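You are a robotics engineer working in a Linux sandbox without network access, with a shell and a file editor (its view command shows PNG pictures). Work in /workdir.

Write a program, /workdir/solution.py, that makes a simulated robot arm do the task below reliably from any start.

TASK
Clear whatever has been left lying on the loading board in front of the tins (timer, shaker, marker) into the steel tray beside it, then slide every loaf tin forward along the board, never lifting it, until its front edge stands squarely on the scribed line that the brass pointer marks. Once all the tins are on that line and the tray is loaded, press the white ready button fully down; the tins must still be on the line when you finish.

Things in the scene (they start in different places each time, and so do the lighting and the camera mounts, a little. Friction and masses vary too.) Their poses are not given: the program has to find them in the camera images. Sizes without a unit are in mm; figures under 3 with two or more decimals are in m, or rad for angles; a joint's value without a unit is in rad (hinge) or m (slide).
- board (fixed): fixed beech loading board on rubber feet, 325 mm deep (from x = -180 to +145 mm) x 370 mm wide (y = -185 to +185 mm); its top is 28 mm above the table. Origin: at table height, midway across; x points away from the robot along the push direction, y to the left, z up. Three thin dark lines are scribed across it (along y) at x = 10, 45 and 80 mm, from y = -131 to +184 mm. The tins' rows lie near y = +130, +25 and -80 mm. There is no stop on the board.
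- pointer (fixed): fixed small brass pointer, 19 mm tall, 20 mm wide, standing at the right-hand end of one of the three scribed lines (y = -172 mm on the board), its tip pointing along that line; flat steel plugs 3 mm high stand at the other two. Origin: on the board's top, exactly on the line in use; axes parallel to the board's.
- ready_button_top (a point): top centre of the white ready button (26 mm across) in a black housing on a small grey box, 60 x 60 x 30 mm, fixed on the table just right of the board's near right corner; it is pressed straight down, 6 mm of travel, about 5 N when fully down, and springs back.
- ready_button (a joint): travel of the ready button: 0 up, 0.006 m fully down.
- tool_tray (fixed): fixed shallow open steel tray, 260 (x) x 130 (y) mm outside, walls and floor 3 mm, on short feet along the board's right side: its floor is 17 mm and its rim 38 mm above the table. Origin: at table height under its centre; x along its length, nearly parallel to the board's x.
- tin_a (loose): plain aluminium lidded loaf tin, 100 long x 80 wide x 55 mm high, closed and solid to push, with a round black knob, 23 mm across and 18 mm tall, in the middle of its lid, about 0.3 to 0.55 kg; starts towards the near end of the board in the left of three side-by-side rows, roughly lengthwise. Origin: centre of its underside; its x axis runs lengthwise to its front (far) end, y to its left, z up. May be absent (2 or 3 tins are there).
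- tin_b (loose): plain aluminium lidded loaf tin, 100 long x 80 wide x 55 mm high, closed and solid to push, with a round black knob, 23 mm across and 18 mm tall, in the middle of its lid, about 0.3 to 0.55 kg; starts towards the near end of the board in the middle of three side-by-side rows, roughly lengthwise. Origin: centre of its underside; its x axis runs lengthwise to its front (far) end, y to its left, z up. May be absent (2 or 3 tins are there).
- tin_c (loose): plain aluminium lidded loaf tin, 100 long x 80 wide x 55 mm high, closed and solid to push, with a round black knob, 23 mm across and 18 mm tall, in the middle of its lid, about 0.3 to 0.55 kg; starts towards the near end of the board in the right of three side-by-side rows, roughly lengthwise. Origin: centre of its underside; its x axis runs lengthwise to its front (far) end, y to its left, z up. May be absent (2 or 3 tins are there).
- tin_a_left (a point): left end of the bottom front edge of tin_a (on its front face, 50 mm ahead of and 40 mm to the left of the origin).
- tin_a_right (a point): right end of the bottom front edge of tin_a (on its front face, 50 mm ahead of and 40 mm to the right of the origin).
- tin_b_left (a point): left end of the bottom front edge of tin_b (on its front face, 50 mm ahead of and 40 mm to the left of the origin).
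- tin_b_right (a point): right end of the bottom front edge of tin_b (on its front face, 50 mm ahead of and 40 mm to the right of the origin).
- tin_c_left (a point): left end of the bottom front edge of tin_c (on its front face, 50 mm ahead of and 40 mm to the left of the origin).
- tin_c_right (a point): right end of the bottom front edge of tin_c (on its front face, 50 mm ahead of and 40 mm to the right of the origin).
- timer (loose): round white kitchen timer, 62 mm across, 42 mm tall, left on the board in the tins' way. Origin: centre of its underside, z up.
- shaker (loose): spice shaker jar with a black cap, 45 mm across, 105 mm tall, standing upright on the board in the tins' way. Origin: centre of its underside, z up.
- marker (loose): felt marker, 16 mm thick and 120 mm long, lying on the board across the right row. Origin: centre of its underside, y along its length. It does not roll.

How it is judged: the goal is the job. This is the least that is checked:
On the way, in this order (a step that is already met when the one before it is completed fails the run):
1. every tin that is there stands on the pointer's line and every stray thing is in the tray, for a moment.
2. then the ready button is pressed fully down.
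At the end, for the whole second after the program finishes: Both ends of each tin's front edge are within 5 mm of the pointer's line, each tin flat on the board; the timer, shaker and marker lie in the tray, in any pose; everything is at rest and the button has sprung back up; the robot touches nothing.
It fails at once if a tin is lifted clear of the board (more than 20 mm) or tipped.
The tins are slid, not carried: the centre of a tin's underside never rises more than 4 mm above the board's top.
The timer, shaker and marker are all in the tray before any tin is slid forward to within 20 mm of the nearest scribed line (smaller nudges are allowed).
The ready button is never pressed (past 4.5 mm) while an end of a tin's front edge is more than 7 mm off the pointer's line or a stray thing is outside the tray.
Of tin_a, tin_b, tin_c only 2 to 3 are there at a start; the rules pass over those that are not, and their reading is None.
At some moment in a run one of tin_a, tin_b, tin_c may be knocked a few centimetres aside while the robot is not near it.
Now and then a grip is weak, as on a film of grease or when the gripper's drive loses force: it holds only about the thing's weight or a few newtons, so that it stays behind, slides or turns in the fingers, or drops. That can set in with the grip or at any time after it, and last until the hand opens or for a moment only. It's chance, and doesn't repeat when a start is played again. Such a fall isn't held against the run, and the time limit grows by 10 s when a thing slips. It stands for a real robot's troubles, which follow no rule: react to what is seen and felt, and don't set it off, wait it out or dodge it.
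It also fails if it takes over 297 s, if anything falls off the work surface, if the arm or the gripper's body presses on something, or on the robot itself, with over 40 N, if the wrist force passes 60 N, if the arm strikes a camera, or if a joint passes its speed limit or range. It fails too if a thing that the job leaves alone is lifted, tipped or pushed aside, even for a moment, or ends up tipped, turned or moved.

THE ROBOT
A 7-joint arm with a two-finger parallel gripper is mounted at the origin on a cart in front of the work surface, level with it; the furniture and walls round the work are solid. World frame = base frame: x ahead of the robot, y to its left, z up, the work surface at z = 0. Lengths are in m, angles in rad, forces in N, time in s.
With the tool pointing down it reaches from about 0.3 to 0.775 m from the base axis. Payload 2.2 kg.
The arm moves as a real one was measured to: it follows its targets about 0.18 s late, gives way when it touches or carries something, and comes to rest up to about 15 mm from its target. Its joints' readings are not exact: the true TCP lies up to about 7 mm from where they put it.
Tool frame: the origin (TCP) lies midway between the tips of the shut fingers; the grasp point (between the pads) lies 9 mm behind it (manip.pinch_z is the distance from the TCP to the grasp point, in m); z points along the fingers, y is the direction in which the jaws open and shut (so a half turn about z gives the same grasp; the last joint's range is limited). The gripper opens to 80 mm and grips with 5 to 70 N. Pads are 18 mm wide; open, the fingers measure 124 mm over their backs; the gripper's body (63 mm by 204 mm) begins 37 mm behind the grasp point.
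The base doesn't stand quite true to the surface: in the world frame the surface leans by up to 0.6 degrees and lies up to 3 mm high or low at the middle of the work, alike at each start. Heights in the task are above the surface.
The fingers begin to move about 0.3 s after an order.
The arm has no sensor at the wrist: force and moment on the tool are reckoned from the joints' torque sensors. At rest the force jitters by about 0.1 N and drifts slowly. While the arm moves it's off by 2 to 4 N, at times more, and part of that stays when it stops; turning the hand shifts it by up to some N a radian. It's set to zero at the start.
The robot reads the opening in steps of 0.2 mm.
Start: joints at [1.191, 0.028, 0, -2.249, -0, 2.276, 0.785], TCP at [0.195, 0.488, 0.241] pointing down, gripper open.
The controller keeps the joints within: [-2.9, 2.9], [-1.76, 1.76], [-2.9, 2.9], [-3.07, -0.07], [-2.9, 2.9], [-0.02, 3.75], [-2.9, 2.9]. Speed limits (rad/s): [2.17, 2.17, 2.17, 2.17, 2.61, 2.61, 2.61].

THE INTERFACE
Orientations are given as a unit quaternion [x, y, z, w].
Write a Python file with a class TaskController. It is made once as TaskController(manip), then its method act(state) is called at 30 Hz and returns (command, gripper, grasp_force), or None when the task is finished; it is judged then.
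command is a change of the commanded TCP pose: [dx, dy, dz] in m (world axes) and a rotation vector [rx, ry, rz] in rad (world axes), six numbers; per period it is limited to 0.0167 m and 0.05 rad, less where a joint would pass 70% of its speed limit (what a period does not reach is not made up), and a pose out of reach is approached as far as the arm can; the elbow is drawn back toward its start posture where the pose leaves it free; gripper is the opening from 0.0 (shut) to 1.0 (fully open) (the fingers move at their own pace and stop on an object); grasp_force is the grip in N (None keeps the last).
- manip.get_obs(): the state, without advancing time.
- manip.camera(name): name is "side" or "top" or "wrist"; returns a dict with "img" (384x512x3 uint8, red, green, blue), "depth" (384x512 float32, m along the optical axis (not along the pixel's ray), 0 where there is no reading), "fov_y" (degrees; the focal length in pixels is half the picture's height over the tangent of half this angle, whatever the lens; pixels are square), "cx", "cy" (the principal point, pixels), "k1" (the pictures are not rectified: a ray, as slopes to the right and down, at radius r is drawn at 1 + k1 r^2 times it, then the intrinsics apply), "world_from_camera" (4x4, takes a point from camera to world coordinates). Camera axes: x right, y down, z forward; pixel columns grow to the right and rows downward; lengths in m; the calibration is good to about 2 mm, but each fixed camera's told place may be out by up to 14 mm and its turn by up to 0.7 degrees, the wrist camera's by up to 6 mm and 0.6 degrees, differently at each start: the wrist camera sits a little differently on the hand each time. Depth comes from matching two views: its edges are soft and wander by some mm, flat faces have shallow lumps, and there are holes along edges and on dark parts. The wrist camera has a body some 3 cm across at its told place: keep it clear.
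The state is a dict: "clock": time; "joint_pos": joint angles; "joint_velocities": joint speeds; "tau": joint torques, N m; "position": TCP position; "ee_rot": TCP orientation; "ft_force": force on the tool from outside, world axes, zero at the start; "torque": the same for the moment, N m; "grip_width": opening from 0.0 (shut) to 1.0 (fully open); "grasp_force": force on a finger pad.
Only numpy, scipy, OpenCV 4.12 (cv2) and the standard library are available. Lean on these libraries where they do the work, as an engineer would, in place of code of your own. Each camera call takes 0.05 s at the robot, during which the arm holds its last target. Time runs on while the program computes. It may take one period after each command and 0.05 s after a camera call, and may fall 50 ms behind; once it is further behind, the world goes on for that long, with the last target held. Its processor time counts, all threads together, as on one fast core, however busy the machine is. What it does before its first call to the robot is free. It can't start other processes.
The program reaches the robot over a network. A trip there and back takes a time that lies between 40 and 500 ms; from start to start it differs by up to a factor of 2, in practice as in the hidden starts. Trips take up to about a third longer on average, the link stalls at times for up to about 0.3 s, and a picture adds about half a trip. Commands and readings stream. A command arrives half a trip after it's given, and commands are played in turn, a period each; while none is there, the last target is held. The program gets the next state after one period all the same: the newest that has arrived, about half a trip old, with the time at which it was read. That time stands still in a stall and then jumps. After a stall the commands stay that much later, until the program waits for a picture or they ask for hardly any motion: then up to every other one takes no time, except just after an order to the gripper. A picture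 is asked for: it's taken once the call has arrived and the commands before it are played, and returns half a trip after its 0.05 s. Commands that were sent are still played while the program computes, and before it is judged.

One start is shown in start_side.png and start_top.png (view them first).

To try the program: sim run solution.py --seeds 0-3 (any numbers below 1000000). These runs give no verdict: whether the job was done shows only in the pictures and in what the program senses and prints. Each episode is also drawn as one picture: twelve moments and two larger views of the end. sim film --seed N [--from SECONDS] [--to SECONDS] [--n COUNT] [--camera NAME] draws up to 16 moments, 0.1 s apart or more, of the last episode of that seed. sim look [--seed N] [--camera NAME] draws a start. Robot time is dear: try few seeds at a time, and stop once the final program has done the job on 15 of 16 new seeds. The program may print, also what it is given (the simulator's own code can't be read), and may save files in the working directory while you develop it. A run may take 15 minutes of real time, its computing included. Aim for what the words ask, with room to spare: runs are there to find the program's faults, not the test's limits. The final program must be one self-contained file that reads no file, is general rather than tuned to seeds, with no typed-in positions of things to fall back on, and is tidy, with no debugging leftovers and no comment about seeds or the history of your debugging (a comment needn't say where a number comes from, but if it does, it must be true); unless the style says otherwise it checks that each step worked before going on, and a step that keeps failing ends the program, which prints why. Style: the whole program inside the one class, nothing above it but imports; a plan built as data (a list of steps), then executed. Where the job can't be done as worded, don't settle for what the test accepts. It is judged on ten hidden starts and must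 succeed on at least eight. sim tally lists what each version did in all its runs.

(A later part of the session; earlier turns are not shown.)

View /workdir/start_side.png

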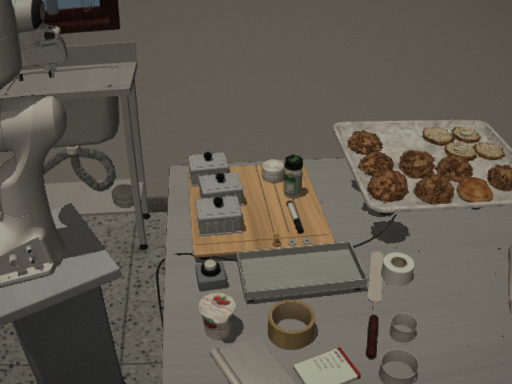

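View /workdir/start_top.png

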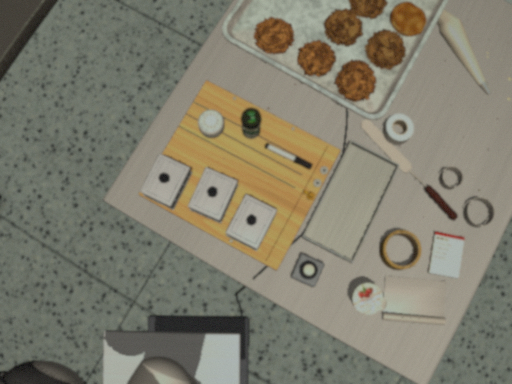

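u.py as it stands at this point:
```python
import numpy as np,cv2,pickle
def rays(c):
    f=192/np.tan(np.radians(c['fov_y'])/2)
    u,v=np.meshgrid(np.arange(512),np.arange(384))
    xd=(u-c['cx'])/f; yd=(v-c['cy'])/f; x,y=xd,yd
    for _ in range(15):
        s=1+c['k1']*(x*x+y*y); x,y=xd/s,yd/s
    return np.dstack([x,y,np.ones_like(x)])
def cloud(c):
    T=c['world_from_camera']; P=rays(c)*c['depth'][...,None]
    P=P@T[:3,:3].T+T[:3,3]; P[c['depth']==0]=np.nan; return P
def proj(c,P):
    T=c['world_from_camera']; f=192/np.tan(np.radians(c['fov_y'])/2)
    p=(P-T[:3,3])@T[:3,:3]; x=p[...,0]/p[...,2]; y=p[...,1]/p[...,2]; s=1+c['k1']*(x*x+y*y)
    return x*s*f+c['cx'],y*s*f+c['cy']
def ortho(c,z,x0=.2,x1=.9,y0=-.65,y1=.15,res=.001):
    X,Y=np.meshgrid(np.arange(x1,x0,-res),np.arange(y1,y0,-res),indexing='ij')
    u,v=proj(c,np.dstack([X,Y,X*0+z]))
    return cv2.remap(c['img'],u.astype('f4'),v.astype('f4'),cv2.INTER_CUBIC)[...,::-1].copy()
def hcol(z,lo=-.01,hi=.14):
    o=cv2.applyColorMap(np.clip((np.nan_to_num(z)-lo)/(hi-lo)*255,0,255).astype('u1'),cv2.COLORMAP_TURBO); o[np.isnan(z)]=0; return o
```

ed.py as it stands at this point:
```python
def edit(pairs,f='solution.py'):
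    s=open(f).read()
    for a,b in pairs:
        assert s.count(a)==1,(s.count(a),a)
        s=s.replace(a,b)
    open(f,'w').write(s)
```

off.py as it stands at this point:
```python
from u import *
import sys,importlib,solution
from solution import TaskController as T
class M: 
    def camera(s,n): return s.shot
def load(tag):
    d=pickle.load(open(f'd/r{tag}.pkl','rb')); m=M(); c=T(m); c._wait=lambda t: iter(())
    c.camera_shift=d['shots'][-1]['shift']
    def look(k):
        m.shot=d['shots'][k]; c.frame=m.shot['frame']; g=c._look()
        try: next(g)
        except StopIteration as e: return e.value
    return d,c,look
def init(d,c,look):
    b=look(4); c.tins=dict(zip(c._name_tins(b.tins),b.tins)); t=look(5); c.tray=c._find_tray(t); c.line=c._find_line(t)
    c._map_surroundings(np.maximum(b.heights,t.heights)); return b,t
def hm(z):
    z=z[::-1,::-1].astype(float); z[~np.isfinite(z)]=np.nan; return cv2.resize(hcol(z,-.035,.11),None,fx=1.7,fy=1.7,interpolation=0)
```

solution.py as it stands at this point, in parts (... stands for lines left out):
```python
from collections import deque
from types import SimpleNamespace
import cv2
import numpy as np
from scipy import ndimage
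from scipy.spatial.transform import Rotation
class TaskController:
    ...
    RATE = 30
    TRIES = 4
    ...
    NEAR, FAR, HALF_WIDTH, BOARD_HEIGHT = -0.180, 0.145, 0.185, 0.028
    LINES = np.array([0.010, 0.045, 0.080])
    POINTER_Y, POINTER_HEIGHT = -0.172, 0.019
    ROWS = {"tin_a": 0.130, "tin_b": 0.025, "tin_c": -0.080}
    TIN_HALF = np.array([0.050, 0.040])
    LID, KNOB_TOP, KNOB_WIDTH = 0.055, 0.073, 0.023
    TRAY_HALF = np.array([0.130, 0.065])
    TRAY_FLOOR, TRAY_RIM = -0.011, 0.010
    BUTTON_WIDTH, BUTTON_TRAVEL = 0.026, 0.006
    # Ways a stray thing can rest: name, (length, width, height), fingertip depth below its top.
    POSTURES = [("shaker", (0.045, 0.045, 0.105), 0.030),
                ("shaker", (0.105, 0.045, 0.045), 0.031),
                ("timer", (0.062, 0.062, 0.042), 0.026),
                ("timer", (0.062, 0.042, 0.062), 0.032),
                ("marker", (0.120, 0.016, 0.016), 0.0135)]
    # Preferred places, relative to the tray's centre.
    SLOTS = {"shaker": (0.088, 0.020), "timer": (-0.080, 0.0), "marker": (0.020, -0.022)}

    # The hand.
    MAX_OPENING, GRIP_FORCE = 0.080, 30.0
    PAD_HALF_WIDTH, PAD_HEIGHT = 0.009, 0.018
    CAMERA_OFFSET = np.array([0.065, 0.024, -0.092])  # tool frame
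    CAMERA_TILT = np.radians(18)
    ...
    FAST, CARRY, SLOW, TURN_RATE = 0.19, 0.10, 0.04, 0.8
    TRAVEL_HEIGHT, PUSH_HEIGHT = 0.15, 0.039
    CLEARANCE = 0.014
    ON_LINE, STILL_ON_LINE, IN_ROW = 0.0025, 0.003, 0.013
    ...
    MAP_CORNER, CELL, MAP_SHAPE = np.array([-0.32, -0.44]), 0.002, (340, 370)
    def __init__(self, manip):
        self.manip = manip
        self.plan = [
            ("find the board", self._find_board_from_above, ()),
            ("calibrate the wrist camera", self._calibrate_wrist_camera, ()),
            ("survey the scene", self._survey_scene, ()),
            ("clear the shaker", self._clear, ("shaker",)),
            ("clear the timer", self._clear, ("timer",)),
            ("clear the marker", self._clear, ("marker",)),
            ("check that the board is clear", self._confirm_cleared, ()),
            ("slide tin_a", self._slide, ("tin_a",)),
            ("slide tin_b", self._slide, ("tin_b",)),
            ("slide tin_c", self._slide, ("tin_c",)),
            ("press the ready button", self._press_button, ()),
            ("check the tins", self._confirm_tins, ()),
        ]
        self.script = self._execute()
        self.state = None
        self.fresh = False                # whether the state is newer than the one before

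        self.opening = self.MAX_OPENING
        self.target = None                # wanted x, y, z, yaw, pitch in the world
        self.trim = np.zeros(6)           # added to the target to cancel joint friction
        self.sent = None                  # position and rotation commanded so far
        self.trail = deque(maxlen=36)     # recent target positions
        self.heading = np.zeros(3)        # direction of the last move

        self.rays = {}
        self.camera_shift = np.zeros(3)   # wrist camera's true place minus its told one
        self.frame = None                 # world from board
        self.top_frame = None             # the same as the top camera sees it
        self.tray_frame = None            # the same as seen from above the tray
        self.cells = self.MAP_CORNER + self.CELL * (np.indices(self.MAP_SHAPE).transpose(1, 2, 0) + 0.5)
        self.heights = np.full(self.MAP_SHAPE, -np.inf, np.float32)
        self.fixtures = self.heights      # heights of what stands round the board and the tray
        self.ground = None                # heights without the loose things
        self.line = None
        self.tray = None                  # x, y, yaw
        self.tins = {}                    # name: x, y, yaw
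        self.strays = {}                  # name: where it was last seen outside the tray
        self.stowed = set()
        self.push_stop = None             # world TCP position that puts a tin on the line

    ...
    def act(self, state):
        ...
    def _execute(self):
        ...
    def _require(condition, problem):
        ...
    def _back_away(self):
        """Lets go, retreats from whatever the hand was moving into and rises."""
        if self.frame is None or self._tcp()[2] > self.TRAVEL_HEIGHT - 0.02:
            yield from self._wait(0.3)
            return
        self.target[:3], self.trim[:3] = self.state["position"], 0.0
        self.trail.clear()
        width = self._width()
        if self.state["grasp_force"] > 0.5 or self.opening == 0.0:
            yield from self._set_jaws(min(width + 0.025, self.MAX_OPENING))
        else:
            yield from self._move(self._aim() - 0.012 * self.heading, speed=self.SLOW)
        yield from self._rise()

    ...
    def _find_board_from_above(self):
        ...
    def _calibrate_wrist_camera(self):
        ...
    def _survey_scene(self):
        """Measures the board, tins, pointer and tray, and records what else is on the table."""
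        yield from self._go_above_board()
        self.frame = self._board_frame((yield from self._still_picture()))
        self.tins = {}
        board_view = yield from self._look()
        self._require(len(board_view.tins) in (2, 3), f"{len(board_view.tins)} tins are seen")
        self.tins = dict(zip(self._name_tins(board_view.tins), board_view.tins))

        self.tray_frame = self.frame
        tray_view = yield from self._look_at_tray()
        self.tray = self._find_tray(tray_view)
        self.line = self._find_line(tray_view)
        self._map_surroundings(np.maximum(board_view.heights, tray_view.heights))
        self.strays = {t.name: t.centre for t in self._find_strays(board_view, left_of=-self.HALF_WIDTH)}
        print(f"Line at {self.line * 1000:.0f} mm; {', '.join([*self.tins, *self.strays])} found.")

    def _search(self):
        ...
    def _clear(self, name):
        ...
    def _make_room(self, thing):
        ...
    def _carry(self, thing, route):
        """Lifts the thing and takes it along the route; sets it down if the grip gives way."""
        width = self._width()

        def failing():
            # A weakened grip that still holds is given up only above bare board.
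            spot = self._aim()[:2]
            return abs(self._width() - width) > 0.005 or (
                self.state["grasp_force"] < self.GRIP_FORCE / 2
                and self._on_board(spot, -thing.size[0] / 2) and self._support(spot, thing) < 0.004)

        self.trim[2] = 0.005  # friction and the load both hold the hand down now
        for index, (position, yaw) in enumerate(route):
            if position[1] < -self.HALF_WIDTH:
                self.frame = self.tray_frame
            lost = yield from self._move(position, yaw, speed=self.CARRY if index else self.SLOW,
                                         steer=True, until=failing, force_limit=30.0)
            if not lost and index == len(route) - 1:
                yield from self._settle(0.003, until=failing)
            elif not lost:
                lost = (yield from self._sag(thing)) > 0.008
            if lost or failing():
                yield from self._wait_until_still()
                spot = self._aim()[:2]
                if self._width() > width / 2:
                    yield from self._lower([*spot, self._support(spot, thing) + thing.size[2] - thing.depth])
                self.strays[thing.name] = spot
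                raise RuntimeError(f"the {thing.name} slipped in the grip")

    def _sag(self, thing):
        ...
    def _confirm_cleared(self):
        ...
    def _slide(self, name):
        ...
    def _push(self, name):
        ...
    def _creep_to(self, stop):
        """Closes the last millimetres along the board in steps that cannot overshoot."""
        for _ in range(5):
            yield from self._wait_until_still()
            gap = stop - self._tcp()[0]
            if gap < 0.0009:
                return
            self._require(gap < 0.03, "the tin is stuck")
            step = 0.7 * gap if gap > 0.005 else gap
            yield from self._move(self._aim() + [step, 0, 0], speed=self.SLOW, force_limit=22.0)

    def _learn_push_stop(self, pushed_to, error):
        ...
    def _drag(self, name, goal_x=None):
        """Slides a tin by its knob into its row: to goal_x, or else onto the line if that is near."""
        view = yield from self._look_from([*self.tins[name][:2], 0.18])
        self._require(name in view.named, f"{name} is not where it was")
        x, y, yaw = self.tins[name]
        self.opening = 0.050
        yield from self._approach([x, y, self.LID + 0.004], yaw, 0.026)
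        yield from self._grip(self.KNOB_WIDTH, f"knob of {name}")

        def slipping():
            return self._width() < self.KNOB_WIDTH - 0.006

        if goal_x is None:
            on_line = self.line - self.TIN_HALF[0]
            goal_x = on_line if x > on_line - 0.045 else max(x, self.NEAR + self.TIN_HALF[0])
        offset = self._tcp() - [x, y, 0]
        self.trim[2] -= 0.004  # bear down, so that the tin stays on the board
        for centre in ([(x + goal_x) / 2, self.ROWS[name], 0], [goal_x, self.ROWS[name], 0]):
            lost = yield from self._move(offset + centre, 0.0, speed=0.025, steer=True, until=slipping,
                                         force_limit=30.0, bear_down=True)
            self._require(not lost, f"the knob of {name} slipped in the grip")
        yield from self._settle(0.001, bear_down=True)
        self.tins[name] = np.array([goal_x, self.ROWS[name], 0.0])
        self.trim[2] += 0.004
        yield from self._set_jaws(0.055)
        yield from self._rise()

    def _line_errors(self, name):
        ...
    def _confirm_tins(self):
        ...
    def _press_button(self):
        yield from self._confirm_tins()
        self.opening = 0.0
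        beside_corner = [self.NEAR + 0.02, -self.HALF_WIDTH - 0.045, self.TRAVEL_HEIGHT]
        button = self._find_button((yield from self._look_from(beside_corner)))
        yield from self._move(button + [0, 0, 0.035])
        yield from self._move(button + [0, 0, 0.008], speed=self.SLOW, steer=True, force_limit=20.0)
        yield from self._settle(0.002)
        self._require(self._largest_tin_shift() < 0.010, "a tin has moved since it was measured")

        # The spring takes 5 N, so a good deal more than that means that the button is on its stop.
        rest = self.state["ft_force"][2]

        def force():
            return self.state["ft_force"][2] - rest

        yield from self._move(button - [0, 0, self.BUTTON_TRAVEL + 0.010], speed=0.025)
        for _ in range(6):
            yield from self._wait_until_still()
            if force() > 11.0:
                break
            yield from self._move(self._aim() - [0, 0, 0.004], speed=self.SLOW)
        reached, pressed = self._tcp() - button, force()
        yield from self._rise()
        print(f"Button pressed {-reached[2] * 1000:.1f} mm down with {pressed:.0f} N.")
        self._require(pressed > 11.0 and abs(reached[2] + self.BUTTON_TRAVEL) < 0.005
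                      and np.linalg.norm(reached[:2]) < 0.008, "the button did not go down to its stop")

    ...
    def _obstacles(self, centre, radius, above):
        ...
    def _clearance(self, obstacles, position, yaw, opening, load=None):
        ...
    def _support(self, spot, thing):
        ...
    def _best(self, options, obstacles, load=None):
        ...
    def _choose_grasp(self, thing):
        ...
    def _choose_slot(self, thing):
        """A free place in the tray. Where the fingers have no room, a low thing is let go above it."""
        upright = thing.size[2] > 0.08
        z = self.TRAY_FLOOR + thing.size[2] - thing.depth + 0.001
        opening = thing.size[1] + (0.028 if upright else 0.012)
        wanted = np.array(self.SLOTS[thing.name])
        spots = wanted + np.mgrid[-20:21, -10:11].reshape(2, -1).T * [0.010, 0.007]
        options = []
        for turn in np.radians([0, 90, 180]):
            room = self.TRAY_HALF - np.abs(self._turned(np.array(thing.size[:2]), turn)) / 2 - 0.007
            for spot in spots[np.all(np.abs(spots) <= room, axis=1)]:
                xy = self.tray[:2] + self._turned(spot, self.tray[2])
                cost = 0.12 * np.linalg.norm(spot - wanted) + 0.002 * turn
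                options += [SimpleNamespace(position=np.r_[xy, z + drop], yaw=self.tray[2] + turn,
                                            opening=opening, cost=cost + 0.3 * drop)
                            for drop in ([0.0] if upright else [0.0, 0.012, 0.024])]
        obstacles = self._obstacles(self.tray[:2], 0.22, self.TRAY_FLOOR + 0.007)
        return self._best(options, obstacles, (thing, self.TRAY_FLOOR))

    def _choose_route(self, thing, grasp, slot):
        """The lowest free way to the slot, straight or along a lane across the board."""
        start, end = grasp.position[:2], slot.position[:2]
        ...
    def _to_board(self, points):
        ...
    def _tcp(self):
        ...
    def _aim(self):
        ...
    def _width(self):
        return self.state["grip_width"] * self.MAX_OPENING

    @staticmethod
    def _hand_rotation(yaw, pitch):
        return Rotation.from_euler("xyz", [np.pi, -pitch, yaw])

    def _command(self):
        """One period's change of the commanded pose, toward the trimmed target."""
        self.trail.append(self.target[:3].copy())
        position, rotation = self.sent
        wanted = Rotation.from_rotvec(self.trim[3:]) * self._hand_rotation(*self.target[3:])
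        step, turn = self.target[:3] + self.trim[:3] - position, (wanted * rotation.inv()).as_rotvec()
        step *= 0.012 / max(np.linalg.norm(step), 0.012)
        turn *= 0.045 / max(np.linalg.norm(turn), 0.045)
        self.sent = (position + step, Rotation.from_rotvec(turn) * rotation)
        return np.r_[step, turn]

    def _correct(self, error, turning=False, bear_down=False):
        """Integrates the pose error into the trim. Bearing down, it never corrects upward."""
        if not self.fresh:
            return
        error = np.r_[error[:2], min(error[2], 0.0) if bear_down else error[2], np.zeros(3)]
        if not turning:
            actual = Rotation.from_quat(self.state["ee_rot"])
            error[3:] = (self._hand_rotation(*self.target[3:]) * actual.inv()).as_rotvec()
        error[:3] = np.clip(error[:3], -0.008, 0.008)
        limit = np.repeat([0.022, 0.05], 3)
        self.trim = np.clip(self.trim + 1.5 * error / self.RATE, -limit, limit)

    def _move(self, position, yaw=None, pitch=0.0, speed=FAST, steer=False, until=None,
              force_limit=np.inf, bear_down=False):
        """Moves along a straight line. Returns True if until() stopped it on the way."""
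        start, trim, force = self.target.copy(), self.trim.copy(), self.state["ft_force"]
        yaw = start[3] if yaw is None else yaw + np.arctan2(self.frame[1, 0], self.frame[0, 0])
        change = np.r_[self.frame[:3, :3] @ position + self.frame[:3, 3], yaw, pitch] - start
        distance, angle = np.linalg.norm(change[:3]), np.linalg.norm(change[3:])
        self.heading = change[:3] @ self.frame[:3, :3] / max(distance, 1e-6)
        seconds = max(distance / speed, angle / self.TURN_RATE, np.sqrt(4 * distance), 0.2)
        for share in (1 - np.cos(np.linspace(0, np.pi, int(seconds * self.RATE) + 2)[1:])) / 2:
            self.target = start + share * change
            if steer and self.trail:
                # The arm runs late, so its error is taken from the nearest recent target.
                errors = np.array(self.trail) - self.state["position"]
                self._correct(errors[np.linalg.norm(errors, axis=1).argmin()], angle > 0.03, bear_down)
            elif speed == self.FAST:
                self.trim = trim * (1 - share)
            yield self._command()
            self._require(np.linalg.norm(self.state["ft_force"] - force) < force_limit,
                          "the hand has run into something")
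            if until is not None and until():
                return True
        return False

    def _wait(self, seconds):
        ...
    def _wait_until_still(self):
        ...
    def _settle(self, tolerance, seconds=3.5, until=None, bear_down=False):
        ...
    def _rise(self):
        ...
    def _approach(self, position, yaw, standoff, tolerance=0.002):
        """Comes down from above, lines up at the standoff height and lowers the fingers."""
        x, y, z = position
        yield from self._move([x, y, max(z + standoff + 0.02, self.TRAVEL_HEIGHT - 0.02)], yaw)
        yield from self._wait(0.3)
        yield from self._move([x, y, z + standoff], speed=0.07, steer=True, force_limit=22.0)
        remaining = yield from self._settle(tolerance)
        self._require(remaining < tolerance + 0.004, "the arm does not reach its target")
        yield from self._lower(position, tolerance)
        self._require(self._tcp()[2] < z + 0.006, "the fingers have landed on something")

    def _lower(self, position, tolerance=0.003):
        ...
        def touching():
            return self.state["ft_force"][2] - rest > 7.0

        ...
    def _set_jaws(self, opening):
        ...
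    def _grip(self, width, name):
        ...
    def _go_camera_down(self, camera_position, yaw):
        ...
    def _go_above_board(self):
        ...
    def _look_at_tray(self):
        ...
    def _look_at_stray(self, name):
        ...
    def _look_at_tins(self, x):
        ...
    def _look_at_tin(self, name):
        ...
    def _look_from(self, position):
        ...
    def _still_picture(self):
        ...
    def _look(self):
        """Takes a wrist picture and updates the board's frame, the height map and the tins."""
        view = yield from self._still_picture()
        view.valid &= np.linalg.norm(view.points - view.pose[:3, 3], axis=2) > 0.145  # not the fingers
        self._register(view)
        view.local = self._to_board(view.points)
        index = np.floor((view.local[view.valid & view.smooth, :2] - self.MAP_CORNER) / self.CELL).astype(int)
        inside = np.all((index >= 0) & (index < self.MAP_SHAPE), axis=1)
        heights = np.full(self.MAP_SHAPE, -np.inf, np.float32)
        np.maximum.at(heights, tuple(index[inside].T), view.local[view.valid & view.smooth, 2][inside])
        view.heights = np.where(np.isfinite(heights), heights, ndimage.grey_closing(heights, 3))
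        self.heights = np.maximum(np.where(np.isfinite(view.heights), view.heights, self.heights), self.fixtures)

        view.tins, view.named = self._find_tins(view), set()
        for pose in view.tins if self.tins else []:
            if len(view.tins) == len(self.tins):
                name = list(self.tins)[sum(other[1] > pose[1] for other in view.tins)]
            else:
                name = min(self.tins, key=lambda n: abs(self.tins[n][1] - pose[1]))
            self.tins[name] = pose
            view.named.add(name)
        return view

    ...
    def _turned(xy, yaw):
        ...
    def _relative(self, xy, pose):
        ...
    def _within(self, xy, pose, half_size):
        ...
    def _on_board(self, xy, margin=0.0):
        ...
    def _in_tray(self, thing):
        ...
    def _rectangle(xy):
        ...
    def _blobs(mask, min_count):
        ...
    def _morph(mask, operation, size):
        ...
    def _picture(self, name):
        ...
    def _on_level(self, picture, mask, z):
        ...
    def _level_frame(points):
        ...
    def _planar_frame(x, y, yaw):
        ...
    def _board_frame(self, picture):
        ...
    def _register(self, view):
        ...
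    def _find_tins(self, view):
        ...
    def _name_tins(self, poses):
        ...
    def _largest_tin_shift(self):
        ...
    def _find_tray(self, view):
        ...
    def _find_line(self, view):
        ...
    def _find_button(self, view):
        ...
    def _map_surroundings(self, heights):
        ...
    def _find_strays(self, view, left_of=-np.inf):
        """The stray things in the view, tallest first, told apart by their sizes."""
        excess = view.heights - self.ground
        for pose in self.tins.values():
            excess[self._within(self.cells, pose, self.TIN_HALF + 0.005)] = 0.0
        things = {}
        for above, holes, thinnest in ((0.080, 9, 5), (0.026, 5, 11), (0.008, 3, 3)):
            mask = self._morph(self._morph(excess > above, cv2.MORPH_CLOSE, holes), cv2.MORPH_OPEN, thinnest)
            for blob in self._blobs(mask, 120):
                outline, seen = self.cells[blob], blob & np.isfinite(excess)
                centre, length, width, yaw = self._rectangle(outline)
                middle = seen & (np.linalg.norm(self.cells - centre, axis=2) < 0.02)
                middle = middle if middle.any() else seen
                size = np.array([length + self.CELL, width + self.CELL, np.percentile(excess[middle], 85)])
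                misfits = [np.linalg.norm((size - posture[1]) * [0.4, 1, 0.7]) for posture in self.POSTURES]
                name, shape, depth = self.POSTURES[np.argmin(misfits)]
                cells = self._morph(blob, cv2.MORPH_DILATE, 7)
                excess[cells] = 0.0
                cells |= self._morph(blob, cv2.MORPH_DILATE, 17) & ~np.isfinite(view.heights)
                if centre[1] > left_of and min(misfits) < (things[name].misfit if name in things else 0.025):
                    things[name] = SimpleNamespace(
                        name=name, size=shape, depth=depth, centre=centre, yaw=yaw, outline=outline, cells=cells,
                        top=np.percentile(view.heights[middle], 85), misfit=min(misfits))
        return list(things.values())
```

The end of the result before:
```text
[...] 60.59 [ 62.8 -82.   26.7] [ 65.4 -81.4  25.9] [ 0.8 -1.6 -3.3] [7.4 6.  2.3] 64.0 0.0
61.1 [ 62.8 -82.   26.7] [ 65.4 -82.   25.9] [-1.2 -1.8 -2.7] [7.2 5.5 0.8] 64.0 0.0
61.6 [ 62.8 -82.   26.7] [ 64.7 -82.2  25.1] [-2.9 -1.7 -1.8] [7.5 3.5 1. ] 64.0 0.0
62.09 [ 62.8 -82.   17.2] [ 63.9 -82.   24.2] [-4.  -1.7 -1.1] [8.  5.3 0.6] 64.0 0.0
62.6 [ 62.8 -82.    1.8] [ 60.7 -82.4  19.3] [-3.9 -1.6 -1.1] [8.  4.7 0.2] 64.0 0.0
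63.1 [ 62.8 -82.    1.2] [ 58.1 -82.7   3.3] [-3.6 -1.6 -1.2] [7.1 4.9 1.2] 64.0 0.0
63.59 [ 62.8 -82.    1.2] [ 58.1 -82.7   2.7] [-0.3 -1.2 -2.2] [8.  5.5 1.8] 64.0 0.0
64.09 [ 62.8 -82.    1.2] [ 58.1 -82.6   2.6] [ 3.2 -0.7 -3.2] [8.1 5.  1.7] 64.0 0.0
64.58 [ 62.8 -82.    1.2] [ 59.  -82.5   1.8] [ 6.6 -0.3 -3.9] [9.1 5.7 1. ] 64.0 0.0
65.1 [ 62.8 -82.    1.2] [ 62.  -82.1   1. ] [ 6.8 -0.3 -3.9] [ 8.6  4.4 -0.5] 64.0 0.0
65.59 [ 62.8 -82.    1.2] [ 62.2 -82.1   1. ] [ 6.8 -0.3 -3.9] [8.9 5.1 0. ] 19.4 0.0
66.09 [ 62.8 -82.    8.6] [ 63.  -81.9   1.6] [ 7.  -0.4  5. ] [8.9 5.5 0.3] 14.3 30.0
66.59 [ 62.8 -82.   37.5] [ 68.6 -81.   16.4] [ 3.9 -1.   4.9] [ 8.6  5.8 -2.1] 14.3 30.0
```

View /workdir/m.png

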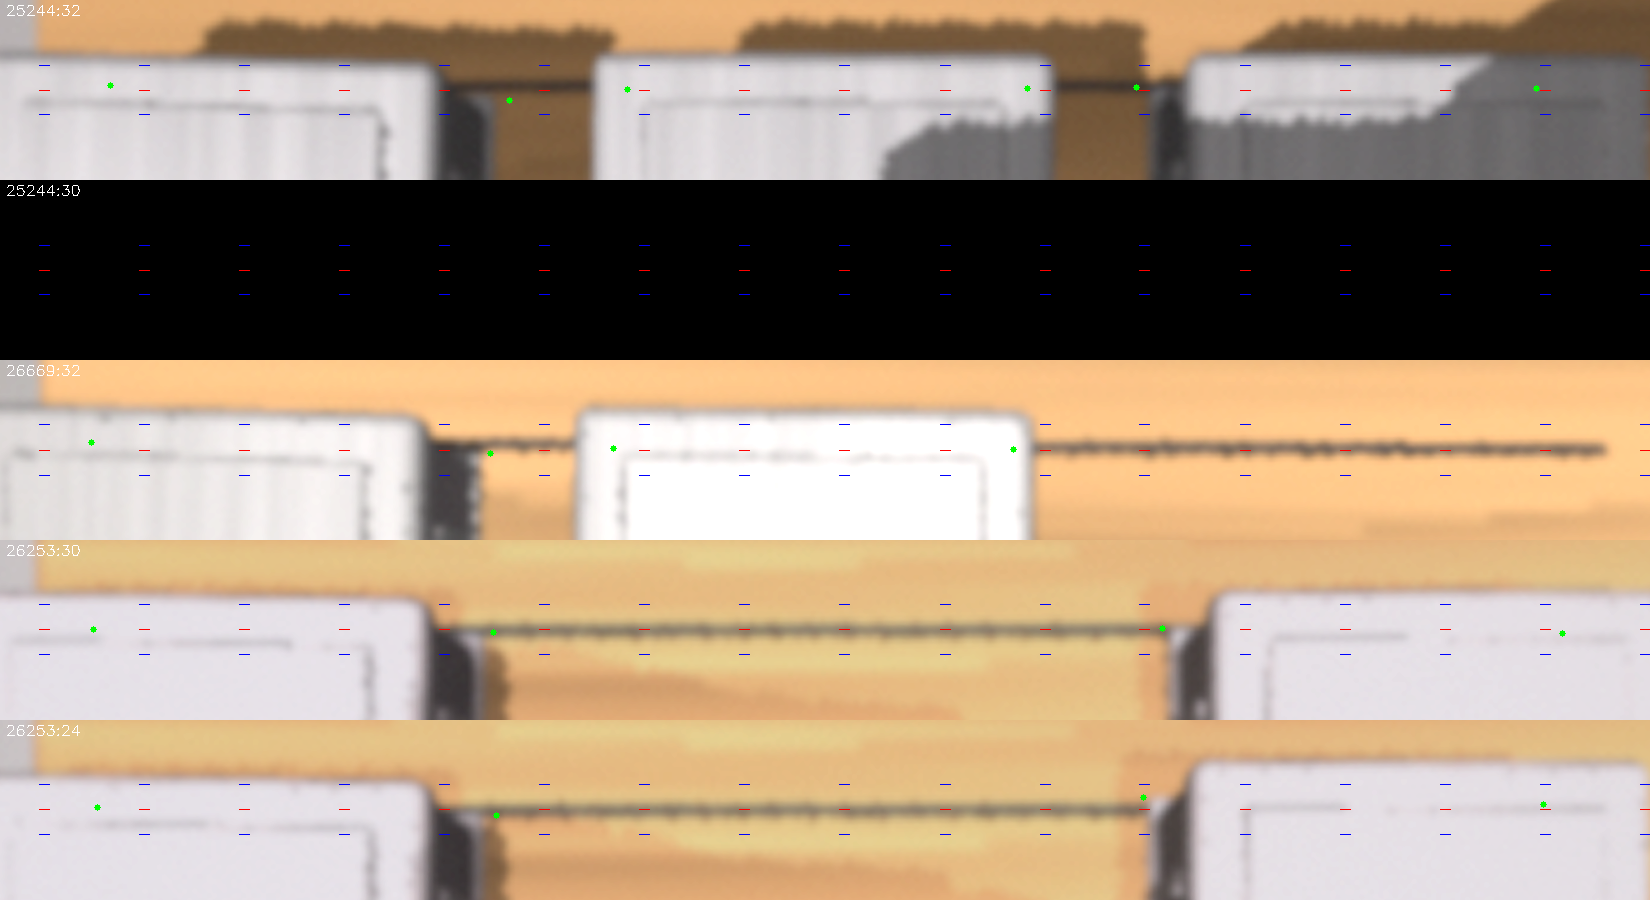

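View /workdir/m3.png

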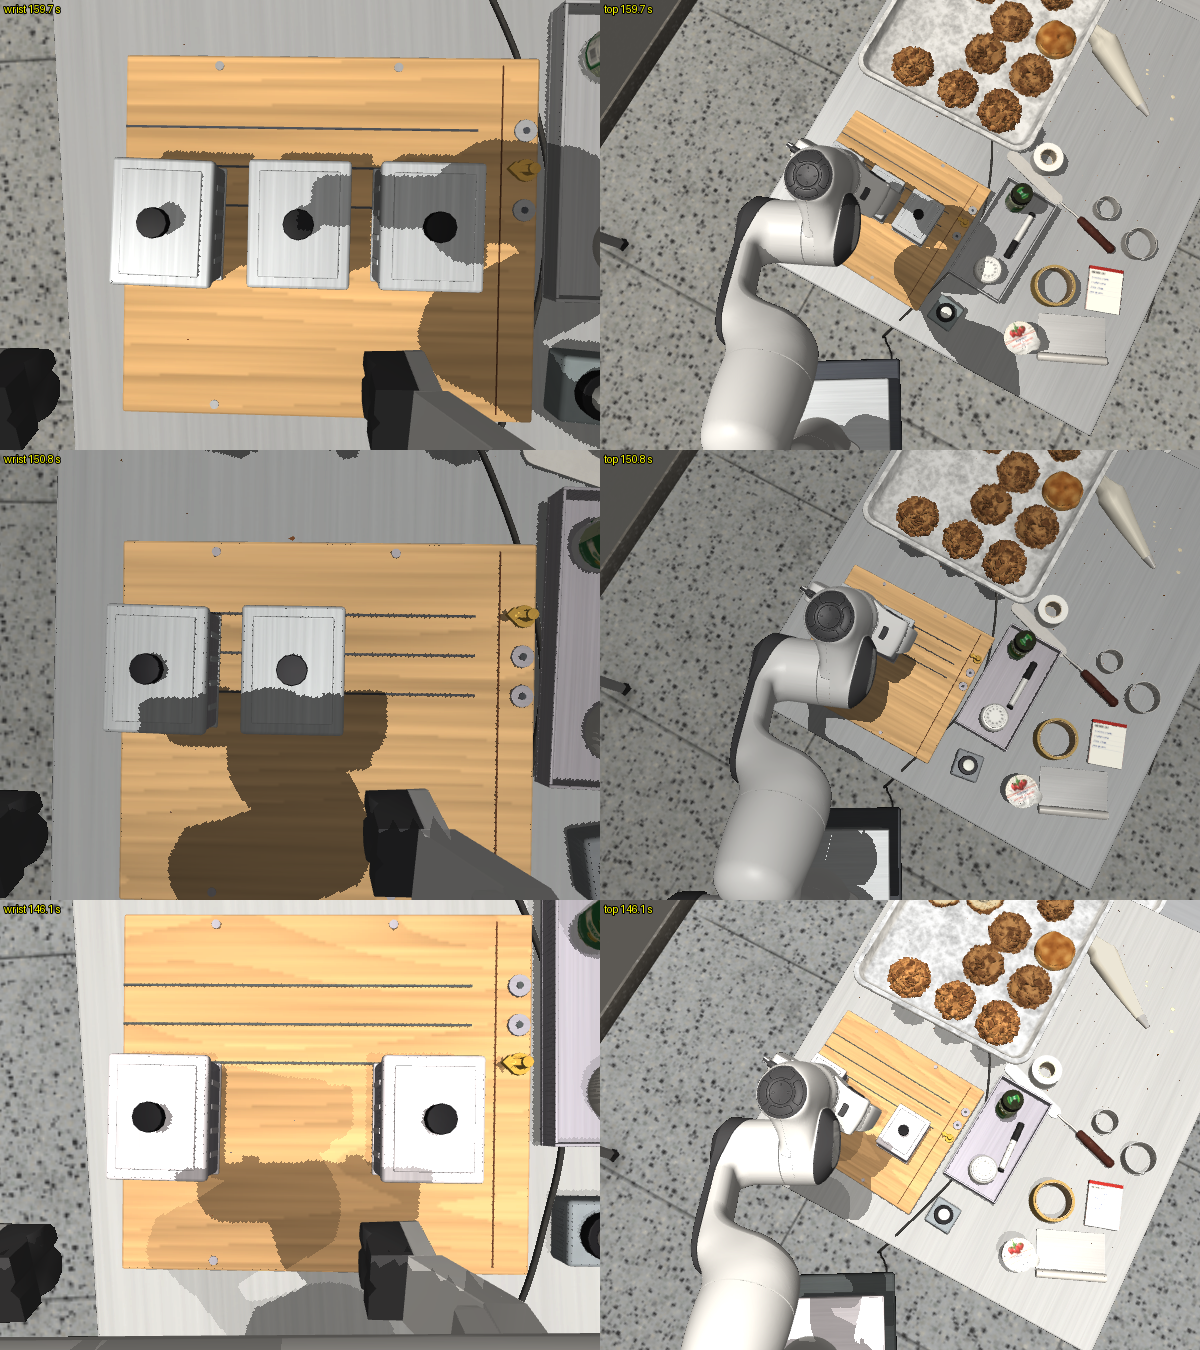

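```bash
cd /workdir; cat > ly.py <<'E'
import sys
from u import *
from scipy.spatial.transform import Rotation as R
d=pickle.load(open(f'd/r{sys.argv[1]}.pkl','rb'))
L=[l for l in d['log'] if float(sys.argv[2])<=l['clock']<=float(sys.argv[3])]
for l in L[::int(sys.argv[4])]:
    F=l['frame']; b=lambda p:((p-F[:3,3])@F[:3,:3]*1e3).round(1)
    e=(R.from_quat(l['ee_rot'])*R.from_euler('xyz',[np.pi,-l['target'][4],l['target'][3]]).inv()).as_rotvec()@F[:3,:3]
    print(round(l['clock'],2),b(l['target'][:3]),b(l['position']),np.degrees(e).round(2),np.degrees(l['trim'][3:]).round(2),round(l['grasp_force'],1))
E
python3 ly.py 25244 85 91 12; echo; python3 ly.py 25244 96 102 8; echo;  python3 ly.py 26669 115 120 8; echo; python3 ly.py 26253 112 116.5 8
```

```text
85.0 [-177.9  131.8   42.7] [-177.6  131.8   62. ] [-0.04 -0.01  0.1 ] [-0.07 -0.54 -0.62] 0.0
85.41 [-177.9  131.8   39. ] [-178.7  131.4   48. ] [0.02 0.05 0.06] [-0.08 -0.55 -0.65] 0.0
85.79 [-177.9  131.8   39. ] [-179.1  130.9   42.1] [-0.06 -0.02  0.09] [-0.08 -0.55 -0.66] 0.0
86.2 [-170.4  131.6   39. ] [-178.7  130.8   42. ] [-0.21 -0.16  0.17] [ 0.03 -0.55 -0.74] 0.0
86.6 [-152.   131.3   39. ] [-173.2  131.1   42.9] [-0.14 -0.52 -0.12] [ 0.24 -0.46 -0.79] 0.0
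87.01 [-127.9  130.8   39. ] [-158.3  132.6   42. ] [ 0.13 -0.87 -1.37] [ 0.48 -0.06 -0.35] 0.8
87.4 [-104.6  130.4   39. ] [-138.6  134.7   41.7] [ 0.03 -0.63 -1.33] [0.7  0.36 0.54] 1.0
87.8 [-88.5 130.1  39. ] [-114.1  133.7   41.1] [-0.08 -0.26 -0.49] [0.86 0.57 1.06] 1.0
88.17 [-84. 130.  39.] [-96.5 131.7  39.1] [-0.14  0.07  0.14] [0.93 0.57 1.13] 1.0
88.59 [-84. 130.  39.] [-88.  130.7  37.5] [-0.11  0.22  0.37] [0.93 0.57 1.13] 1.0
89.0 [-76.4 130.   39. ] [-87.8 130.7  37.4] [-0.05  0.28  0.38] [0.93 0.57 1.13] 1.0
89.4 [-76.4 130.   39. ] [-81.4 130.1  37.3] [-0.1   0.26  0.36] [0.93 0.57 1.13] 1.0
89.78 [-73.5 130.   39. ] [-80.  130.1  37.3] [-0.09  0.29  0.35] [0.93 0.57 1.13] 1.0
90.19 [-73.4 130.   39. ] [-78.3 130.   37.3] [-0.08  0.32  0.36] [0.93 0.57 1.13] 1.0
90.6 [-79.1 130.   39. ] [-77.  130.   37.3] [-0.06  0.33  0.35] [0.93 0.57 1.13] 1.0

96.0 [-90.9 130.   84. ] [-93.7 126.8  87.2] [-0.5   0.83  0.16] [ 0.83  0.21 -0.83] 0.0
96.27 [-90.9 130.   82.6] [-92.  128.5  86.8] [-0.36  0.75  0.1 ] [ 0.78 -0.16 -0.87] 0.0
96.53 [-90.9 130.   76.9] [-91.7 129.2  87.2] [-0.28  0.69  0.1 ] [ 0.73 -0.47 -0.9 ] 0.0
96.81 [-90.9 130.   68. ] [-90.9 130.5  86.9] [-0.07  0.4   0.13] [ 0.67 -0.65 -0.94] 0.0
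97.08 [-90.9 130.   57.6] [-90.3 131.6  81. ] [0.11 0.18 0.16] [ 0.6  -0.73 -1.  ] 0.0
97.33 [-90.9 130.   48.1] [-90.2 132.1  71. ] [0.23 0.09 0.15] [ 0.51 -0.73 -1.06] 0.0
97.58 [-90.9 130.   41.4] [-90.4 131.8  60.7] [0.27 0.06 0.1 ] [ 0.41 -0.7  -1.11] 0.0
97.88 [-90.9 130.   39. ] [-90.8 131.   50.4] [0.25 0.07 0.03] [ 0.31 -0.66 -1.13] 0.0
98.12 [-90.9 130.   39. ] [-91.1 130.3  44.3] [ 0.21  0.08 -0.02] [ 0.31 -0.66 -1.13] 0.0
98.4 [-88.6 130.   39. ] [-91.2 129.9  41.9] [ 0.16  0.08 -0.06] [ 0.29 -0.66 -1.12] 0.0
98.68 [-75.7 130.   39. ] [-91.1 129.8  41.9] [ 0.14  0.06 -0.07] [ 0.22 -0.65 -1.1 ] 0.0
98.92 [-75.4 130.   39. ] [-83.8 129.8  43.2] [ 0.27 -0.42 -0.41] [ 0.21 -0.65 -1.1 ] 0.0
99.2 [-75.4 130.   39. ] [-77.1 130.8  42.1] [ 0.35 -0.72 -0.64] [ 0.21 -0.65 -1.1 ] 0.6
99.47 [-69.7 130.   39. ] [-77.1 130.9  42. ] [ 0.35 -0.72 -0.64] [ 0.21 -0.65 -1.1 ] 0.6
99.72 [-69.4 130.   39. ] [-76.4 131.2  42.1] [ 0.36 -0.75 -0.64] [ 0.21 -0.65 -1.1 ] 0.6
100.0 [-69.4 130.   39. ] [-73.5 131.9  42. ] [ 0.32 -0.74 -0.72] [ 0.21 -0.65 -1.1 ] 0.8
100.28 [-65.4 130.   39. ] [-73.3 131.9  42. ] [ 0.31 -0.73 -0.72] [ 0.21 -0.65 -1.1 ] 0.8
100.53 [-64.5 130.   39. ] [-72.7 132.   42. ] [ 0.29 -0.73 -0.75] [ 0.21 -0.65 -1.1 ] 0.7
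100.79 [-64.5 130.   39. ] [-69.1 132.4  41.9] [ 0.26 -0.78 -0.87] [ 0.21 -0.65 -1.1 ] 0.7
101.05 [-67.1 130.   39. ] [-68.7 132.5  41.9] [ 0.24 -0.77 -0.88] [ 0.21 -0.65 -1.1 ] 0.7
101.34 [-82. 130.  39.] [-68.7 132.5  41.9] [ 0.24 -0.77 -0.88] [ 0.21 -0.65 -1.1 ] 0.7
101.61 [-89.5 130.   39.3] [-69.2 132.8  41.7] [ 0.23 -0.74 -0.84] [ 0.23 -0.61 -1.05] 0.0
101.88 [-89.5 130.   60.3] [-77.7 134.1  37.3] [-0.14 -0.13 -0.26] [ 0.31 -0.45 -0.84] 0.0

115.08 [-58.4 132.4  48.8] [-57.8 134.1  66.4] [0.16 0.15 0.02] [ 0.62 -0.62 -1.15] 0.0
115.34 [-58.4 132.4  41.9] [-57.9 134.1  61.6] [0.19 0.14 0.01] [ 0.53 -0.65 -1.15] 0.0
115.62 [-58.4 132.4  39. ] [-58.4 134.2  53.7] [ 0.24  0.13 -0.  ] [ 0.43 -0.65 -1.15] 0.0
115.87 [-58.4 132.4  39. ] [-58.9 133.9  46.2] [ 0.25  0.15 -0.03] [ 0.42 -0.65 -1.15] 0.0
116.12 [-58.4 132.4  39. ] [-58.8 133.2  43.2] [ 0.23  0.14 -0.08] [ 0.39 -0.65 -1.15] 0.0
116.41 [-58.4 132.4  39. ] [-58.7 133.2  43.1] [ 0.21  0.11 -0.08] [ 0.29 -0.64 -1.11] 0.0
116.65 [-51.6 132.4  39. ] [-58.7 133.   42.4] [ 0.19  0.08 -0.08] [ 0.2  -0.64 -1.08] 0.0
116.96 [-38.9 132.4  39. ] [-57.4 132.2  41. ] [ 0.15  0.01 -0.19] [ 0.13 -0.63 -1.04] 0.0
117.22 [-38.7 132.4  39. ] [-45.3 132.7  41.1] [ 0.3 -0.7 -0.6] [ 0.13 -0.62 -1.03] 0.0
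117.48 [-38.7 132.4  39. ] [-41.  133.7  39.5] [ 0.33 -0.84 -0.68] [ 0.13 -0.62 -1.03] 0.6
117.74 [-32.1 132.4  39. ] [-41.1 133.7  39.6] [ 0.32 -0.83 -0.68] [ 0.13 -0.62 -1.03] 0.5
117.96 [-32.1 132.4  39. ] [-39.5 133.9  39.6] [ 0.29 -0.81 -0.72] [ 0.13 -0.62 -1.03] 0.4
118.29 [-32.1 132.4  39. ] [-35.2 134.5  39.5] [ 0.25 -0.85 -0.82] [ 0.13 -0.62 -1.03] 0.5
118.56 [-28.6 132.4  39. ] [-35.1 134.5  39.5] [ 0.25 -0.84 -0.82] [ 0.13 -0.62 -1.03] 0.5
118.82 [-28.6 132.4  39. ] [-33.5 134.7  39.5] [ 0.22 -0.84 -0.86] [ 0.13 -0.62 -1.03] 0.5
119.09 [-28.6 132.4  39. ] [-31.9 135.   39.5] [ 0.21 -0.86 -0.9 ] [ 0.13 -0.62 -1.03] 0.5
119.34 [-38.  132.4  39. ] [-31.9 135.   39.5] [ 0.21 -0.86 -0.9 ] [ 0.13 -0.62 -1.03] 0.5
119.62 [-52.1 132.4  39. ] [-31.9 135.   39.5] [ 0.21 -0.86 -0.9 ] [ 0.13 -0.62 -1.03] 0.5
119.88 [-53.6 132.4  46. ] [-33.  135.1  38.8] [ 0.16 -0.75 -0.84] [ 0.19 -0.42 -0.81] 0.0

112.11 [-148.3  -81.2   39. ] [-183.3  -83.2   43. ] [ 0.28 -0.35 -0.24] [ 0.28 -0.64  0.84] 0.0
112.38 [-132.2  -80.7   39. ] [-169.7  -82.5   43.2] [ 0.38 -0.94 -0.36] [ 0.32 -0.35  0.95] 0.5
112.64 [-118.7  -80.3   39. ] [-155.   -81.7   42.8] [ 0.35 -0.96 -0.4 ] [ 0.37 -0.09  1.04] 0.6
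112.92 [-110.3  -80.1   39. ] [-138.1  -80.9   42. ] [ 0.27 -0.69 -0.39] [0.46 0.26 1.19] 0.6
113.17 [-108.4  -80.    39. ] [-125.4  -80.2   40.6] [ 0.2  -0.42 -0.36] [0.49 0.44 1.3 ] 0.6
113.45 [-108.4  -80.    39. ] [-116.5  -79.7   38.9] [ 0.13 -0.04 -0.3 ] [0.49 0.44 1.3 ] 0.6
113.69 [-108.4  -80.    39. ] [-114.   -79.4   37.5] [ 0.11  0.17 -0.26] [0.49 0.44 1.3 ] 0.7
113.98 [-100.  -80.   39.] [-113.9  -79.3   37.3] [ 0.14  0.21 -0.28] [0.49 0.44 1.3 ] 0.6
114.25 [-99.6 -80.   39. ] [-113.8  -79.3   37.3] [ 0.18  0.22 -0.3 ] [0.49 0.44 1.3 ] 0.7
114.48 [-99.6 -80.   39. ] [-108.7  -79.1   37.2] [ 0.2   0.25 -0.33] [0.49 0.44 1.3 ] 0.6
114.78 [-99.6 -80.   39. ] [-105.1  -79.    37.1] [ 0.23  0.24 -0.37] [0.49 0.44 1.3 ] 0.6
115.05 [-95.8 -80.   39. ] [-105.1  -79.    37.1] [ 0.26  0.25 -0.39] [0.49 0.44 1.3 ] 0.5
115.31 [-95.8 -80.   39. ] [-105.   -79.    37.1] [ 0.27  0.26 -0.37] [0.49 0.44 1.3 ] 0.6
115.57 [-95.8 -80.   39. ] [-102.2  -78.9   37.1] [ 0.27  0.27 -0.37] [0.49 0.44 1.3 ] 0.6
115.85 [-98.4 -80.   39. ] [-101.6  -78.9   37.1] [ 0.27  0.27 -0.33] [0.49 0.44 1.3 ] 0.6
116.11 [-113.3  -80.    39. ] [-101.6  -78.8   37. ] [ 0.27  0.27 -0.3 ] [0.49 0.44 1.3 ] 0.6
116.39 [-120.8  -80.    39.3] [-104.9  -77.8   35.2] [ 0.25  0.6  -0.12] [0.46 0.42 1.31] 0.0
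```

```bash
cd /workdir; cat > e4.py <<'E'
from ed import edit
edit([
("""            step = 0.7 * gap if gap > 0.005 else gap
""","""            step = 0.7 * gap if gap > 0.005 else gap
            self.trim[5] += self._turn_error()[2]
"""),
("""    def _command(self):""","""    def _turn_error(self):
        actual = Rotation.from_quat(self.state["ee_rot"])
        return (self._hand_rotation(*self.target[3:]) * actual.inv()).as_rotvec()

    def _command(self):"""),
("""        error = np.r_[error[:2], min(error[2], 0.0) if bear_down else error[2], np.zeros(3)]
        if not turning:
            actual = Rotation.from_quat(self.state["ee_rot"])
            error[3:] = (self._hand_rotation(*self.target[3:]) * actual.inv()).as_rotvec()
        error[:3] = np.clip(error[:3], -0.008, 0.008)
""","""        error = np.r_[np.clip(error, -0.008, [0.008, 0.008, 0.0 if bear_down else 0.008]),
                      np.zeros(3) if turning else self._turn_error()]
"""),
("""        self.heading = change[:3] @ self.frame[:3, :3] / max(distance, 1e-6)
""","""        if distance > 0.005:
            heading = change[:3] @ self.frame[:3, :3] / distance
            if heading @ self.heading < -0.7 and speed != self.FAST:
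                self.trim *= -0.7  # friction changes sides when the arm turns back
            self.heading = heading
"""),
("""        self.trim[2] = 0.005  # friction and the load both hold the hand down now
""",""),
("""        yield from self._wait(0.3)
        yield from self._move([x, y, z + standoff]""","""        self.trim, self.heading = self.descent_trim.copy(), np.zeros(3)
        yield from self._wait(0.3)
        yield from self._move([x, y, z + standoff]"""),
("""        self._require(self._tcp()[2] < z + 0.006, "the fingers have landed on something")
""","""        self._require(self._tcp()[2] < z + 0.006, "the fingers have landed on something")
        self.descent_trim[:3] = (self.descent_trim[:3] + self.trim[:3]) / 2
"""),
("""        self.sent = None  ""","""        self.descent_trim = np.zeros(6)   # the trim that earlier descents have needed
        self.sent = None  """),
("rest > 7.0","rest > 8.0"),
("0.016, 0.016), 0.0135)","0.016, 0.016), 0.0125)"),
("self._largest_tin_shift() < 0.010","self._largest_tin_shift() < 0.013"),
("""        view = yield from self._look_from([*self.tins[name][:2], 0.18])
        self._require(name in view.named, f"{name} is not where it was")
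        x, y, yaw = self.tins[name]
""","""        before = self.tins[name]
        view = yield from self._look_from([*before[:2], 0.18])
        self._require(name in view.named and np.linalg.norm((self.tins[name] - before)[:2]) < 0.02,
                      f"{name} is not where it was")
        x, y, yaw = self.tins[name]
        goal_y = y + self.ROWS[name] - before[1]  # the close view may show neither side of the board
"""),
("([(x + goal_x) / 2, self.ROWS[name], 0], [goal_x, self.ROWS[name], 0])","([(x + goal_x) / 2, goal_y, 0], [goal_x, goal_y, 0])"),
("""        obstacles = self._obstacles(self.tray[:2], 0.22, self.TRAY_FLOOR + 0.007)
""","""        obstacles = self._obstacles(self.tray[:2], 0.22, self.TRAY_FLOOR + 0.007)
        blurred_wall = (self._within(obstacles[:, :2], self.tray, self.TRAY_HALF - 0.003)
                        & ~self._within(obstacles[:, :2], self.tray, self.TRAY_HALF - 0.011)
                        & (obstacles[:, 2] < self.TRAY_RIM + 0.004))
        obstacles = obstacles[~blurred_wall]
"""),
("cost = 0.12 * np.linalg.norm","cost = 0.2 * np.linalg.norm"),
("cost=cost + 0.3 * drop","cost=cost + 0.4 * drop"),
("""(0.088, 0.020), "timer": (-0.080, 0.0), "marker": (0.020, -0.022)""","""(0.090, 0.022), "timer": (-0.082, 0.0), "marker": (0.020, -0.021)"""),
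("((0.080, 9, 5), (0.026, 5, 11), (0.008, 3, 3)):","((0.080, 9, 5), (0.026, 5, 25), (0.026, 5, 11), (0.008, 3, 3)):"),
("""        for pose in view.tins if self.tins else []:
            if len""","""        if max(len(self.tins), 1) < len(view.tins) <= len(self.ROWS):
            self.tins = dict(zip(self._name_tins(view.tins), view.tins))
        for pose in view.tins if self.tins else []:
            if len"""),
("""        self._require(len(board_view.tins) in (2, 3), f"{len(board_view.tins)} tins are seen")
        self.tins = dict(zip(self._name_tins(board_view.tins), board_view.tins))
""","""        self._require(self.tins, f"{len(board_view.tins)} tins are seen")
"""),
])
E
python3 e4.py
cat > stats.py <<'E'
from off import *
import glob
from scipy.spatial.transform import Rotation
for f in sorted(glob.glob('d/r*.pkl')):
    tag=f[3:-4]; d,c,look=load(tag)
    s=d['shots'][4]; hsv=cv2.cvtColor(s['img'],cv2.COLOR_RGB2HSV)
    b,t=init(d,c,look)
    on=b.valid&c._on_board(b.local[...,:2],-.01)&(abs(b.local[...,2])<.002); tb=b.valid&(abs(b.local[...,2]+.028)<.003)
    tops=[np.percentile(t.local[t.valid&(np.linalg.norm(t.local[...,:2]-[x,c.POINTER_Y],axis=2)<.009),2],85) for x in c.LINES]
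    kn=[];holes=[]
    for k,s in enumerate(d['shots']):
        if 'tins' in s and s['tins']:
            v=look(k); knobs=c._morph(c._on_board(c.cells,.05)&(np.abs(v.heights-c.KNOB_TOP)<.008),cv2.MORPH_CLOSE,5)
            kn+=[int((knobs&(np.linalg.norm(c.cells-p[:2],axis=2)<.018)).sum()) for p in v.tins]
    print(tag,'woodS',np.percentile(hsv[on][:,1],[4,50]),'H',np.percentile(hsv[on][:,0],[3,97]),'tableS',np.percentile(hsv[tb][:,1],[50,97]),'pointer',np.round(np.array(tops)*1e3,1),'knob',sorted(kn)[:4],'fingerholes',round((d['shots'][1]['depth'][310:380,100:180]==0).mean(),2),'tray',(c.tray*[1e3,1e3,57]).round())
E
python3 stats.py
```

```text
25244 woodS [110. 125.] H [14. 16.] tableS [ 8. 11.] pointer [ 3.1 17.   3.1] knob [76, 81, 84, 85] fingerholes 0.05 tray [  62. -263.    0.]
25877 woodS [118. 130.] H [15. 15.] tableS [25. 30.] pointer [16.3  3.8  2.9] knob [87, 87, 89, 90] fingerholes 0.09 tray [  47. -265.    0.]
26253 woodS [ 96. 117.] H [14. 21.] tableS [ 8. 11.] pointer [17.2  3.3  2.9] knob [90, 90, 92, 95] fingerholes 0.09 tray [  69. -264.    1.]
26669 woodS [107. 117.] H [15. 16.] tableS [ 8. 11.] pointer [ 3.3  3.3 17.5] knob [63, 82, 90, 91] fingerholes 0.18 tray [  60. -262.   -1.]
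26900 woodS [103. 116.] H [13. 14.] tableS [4. 7.] pointer [ 3.1 16.4  3.2] knob [82, 87, 89, 90] fingerholes 0.16 tray [  56. -264.   -2.]
```

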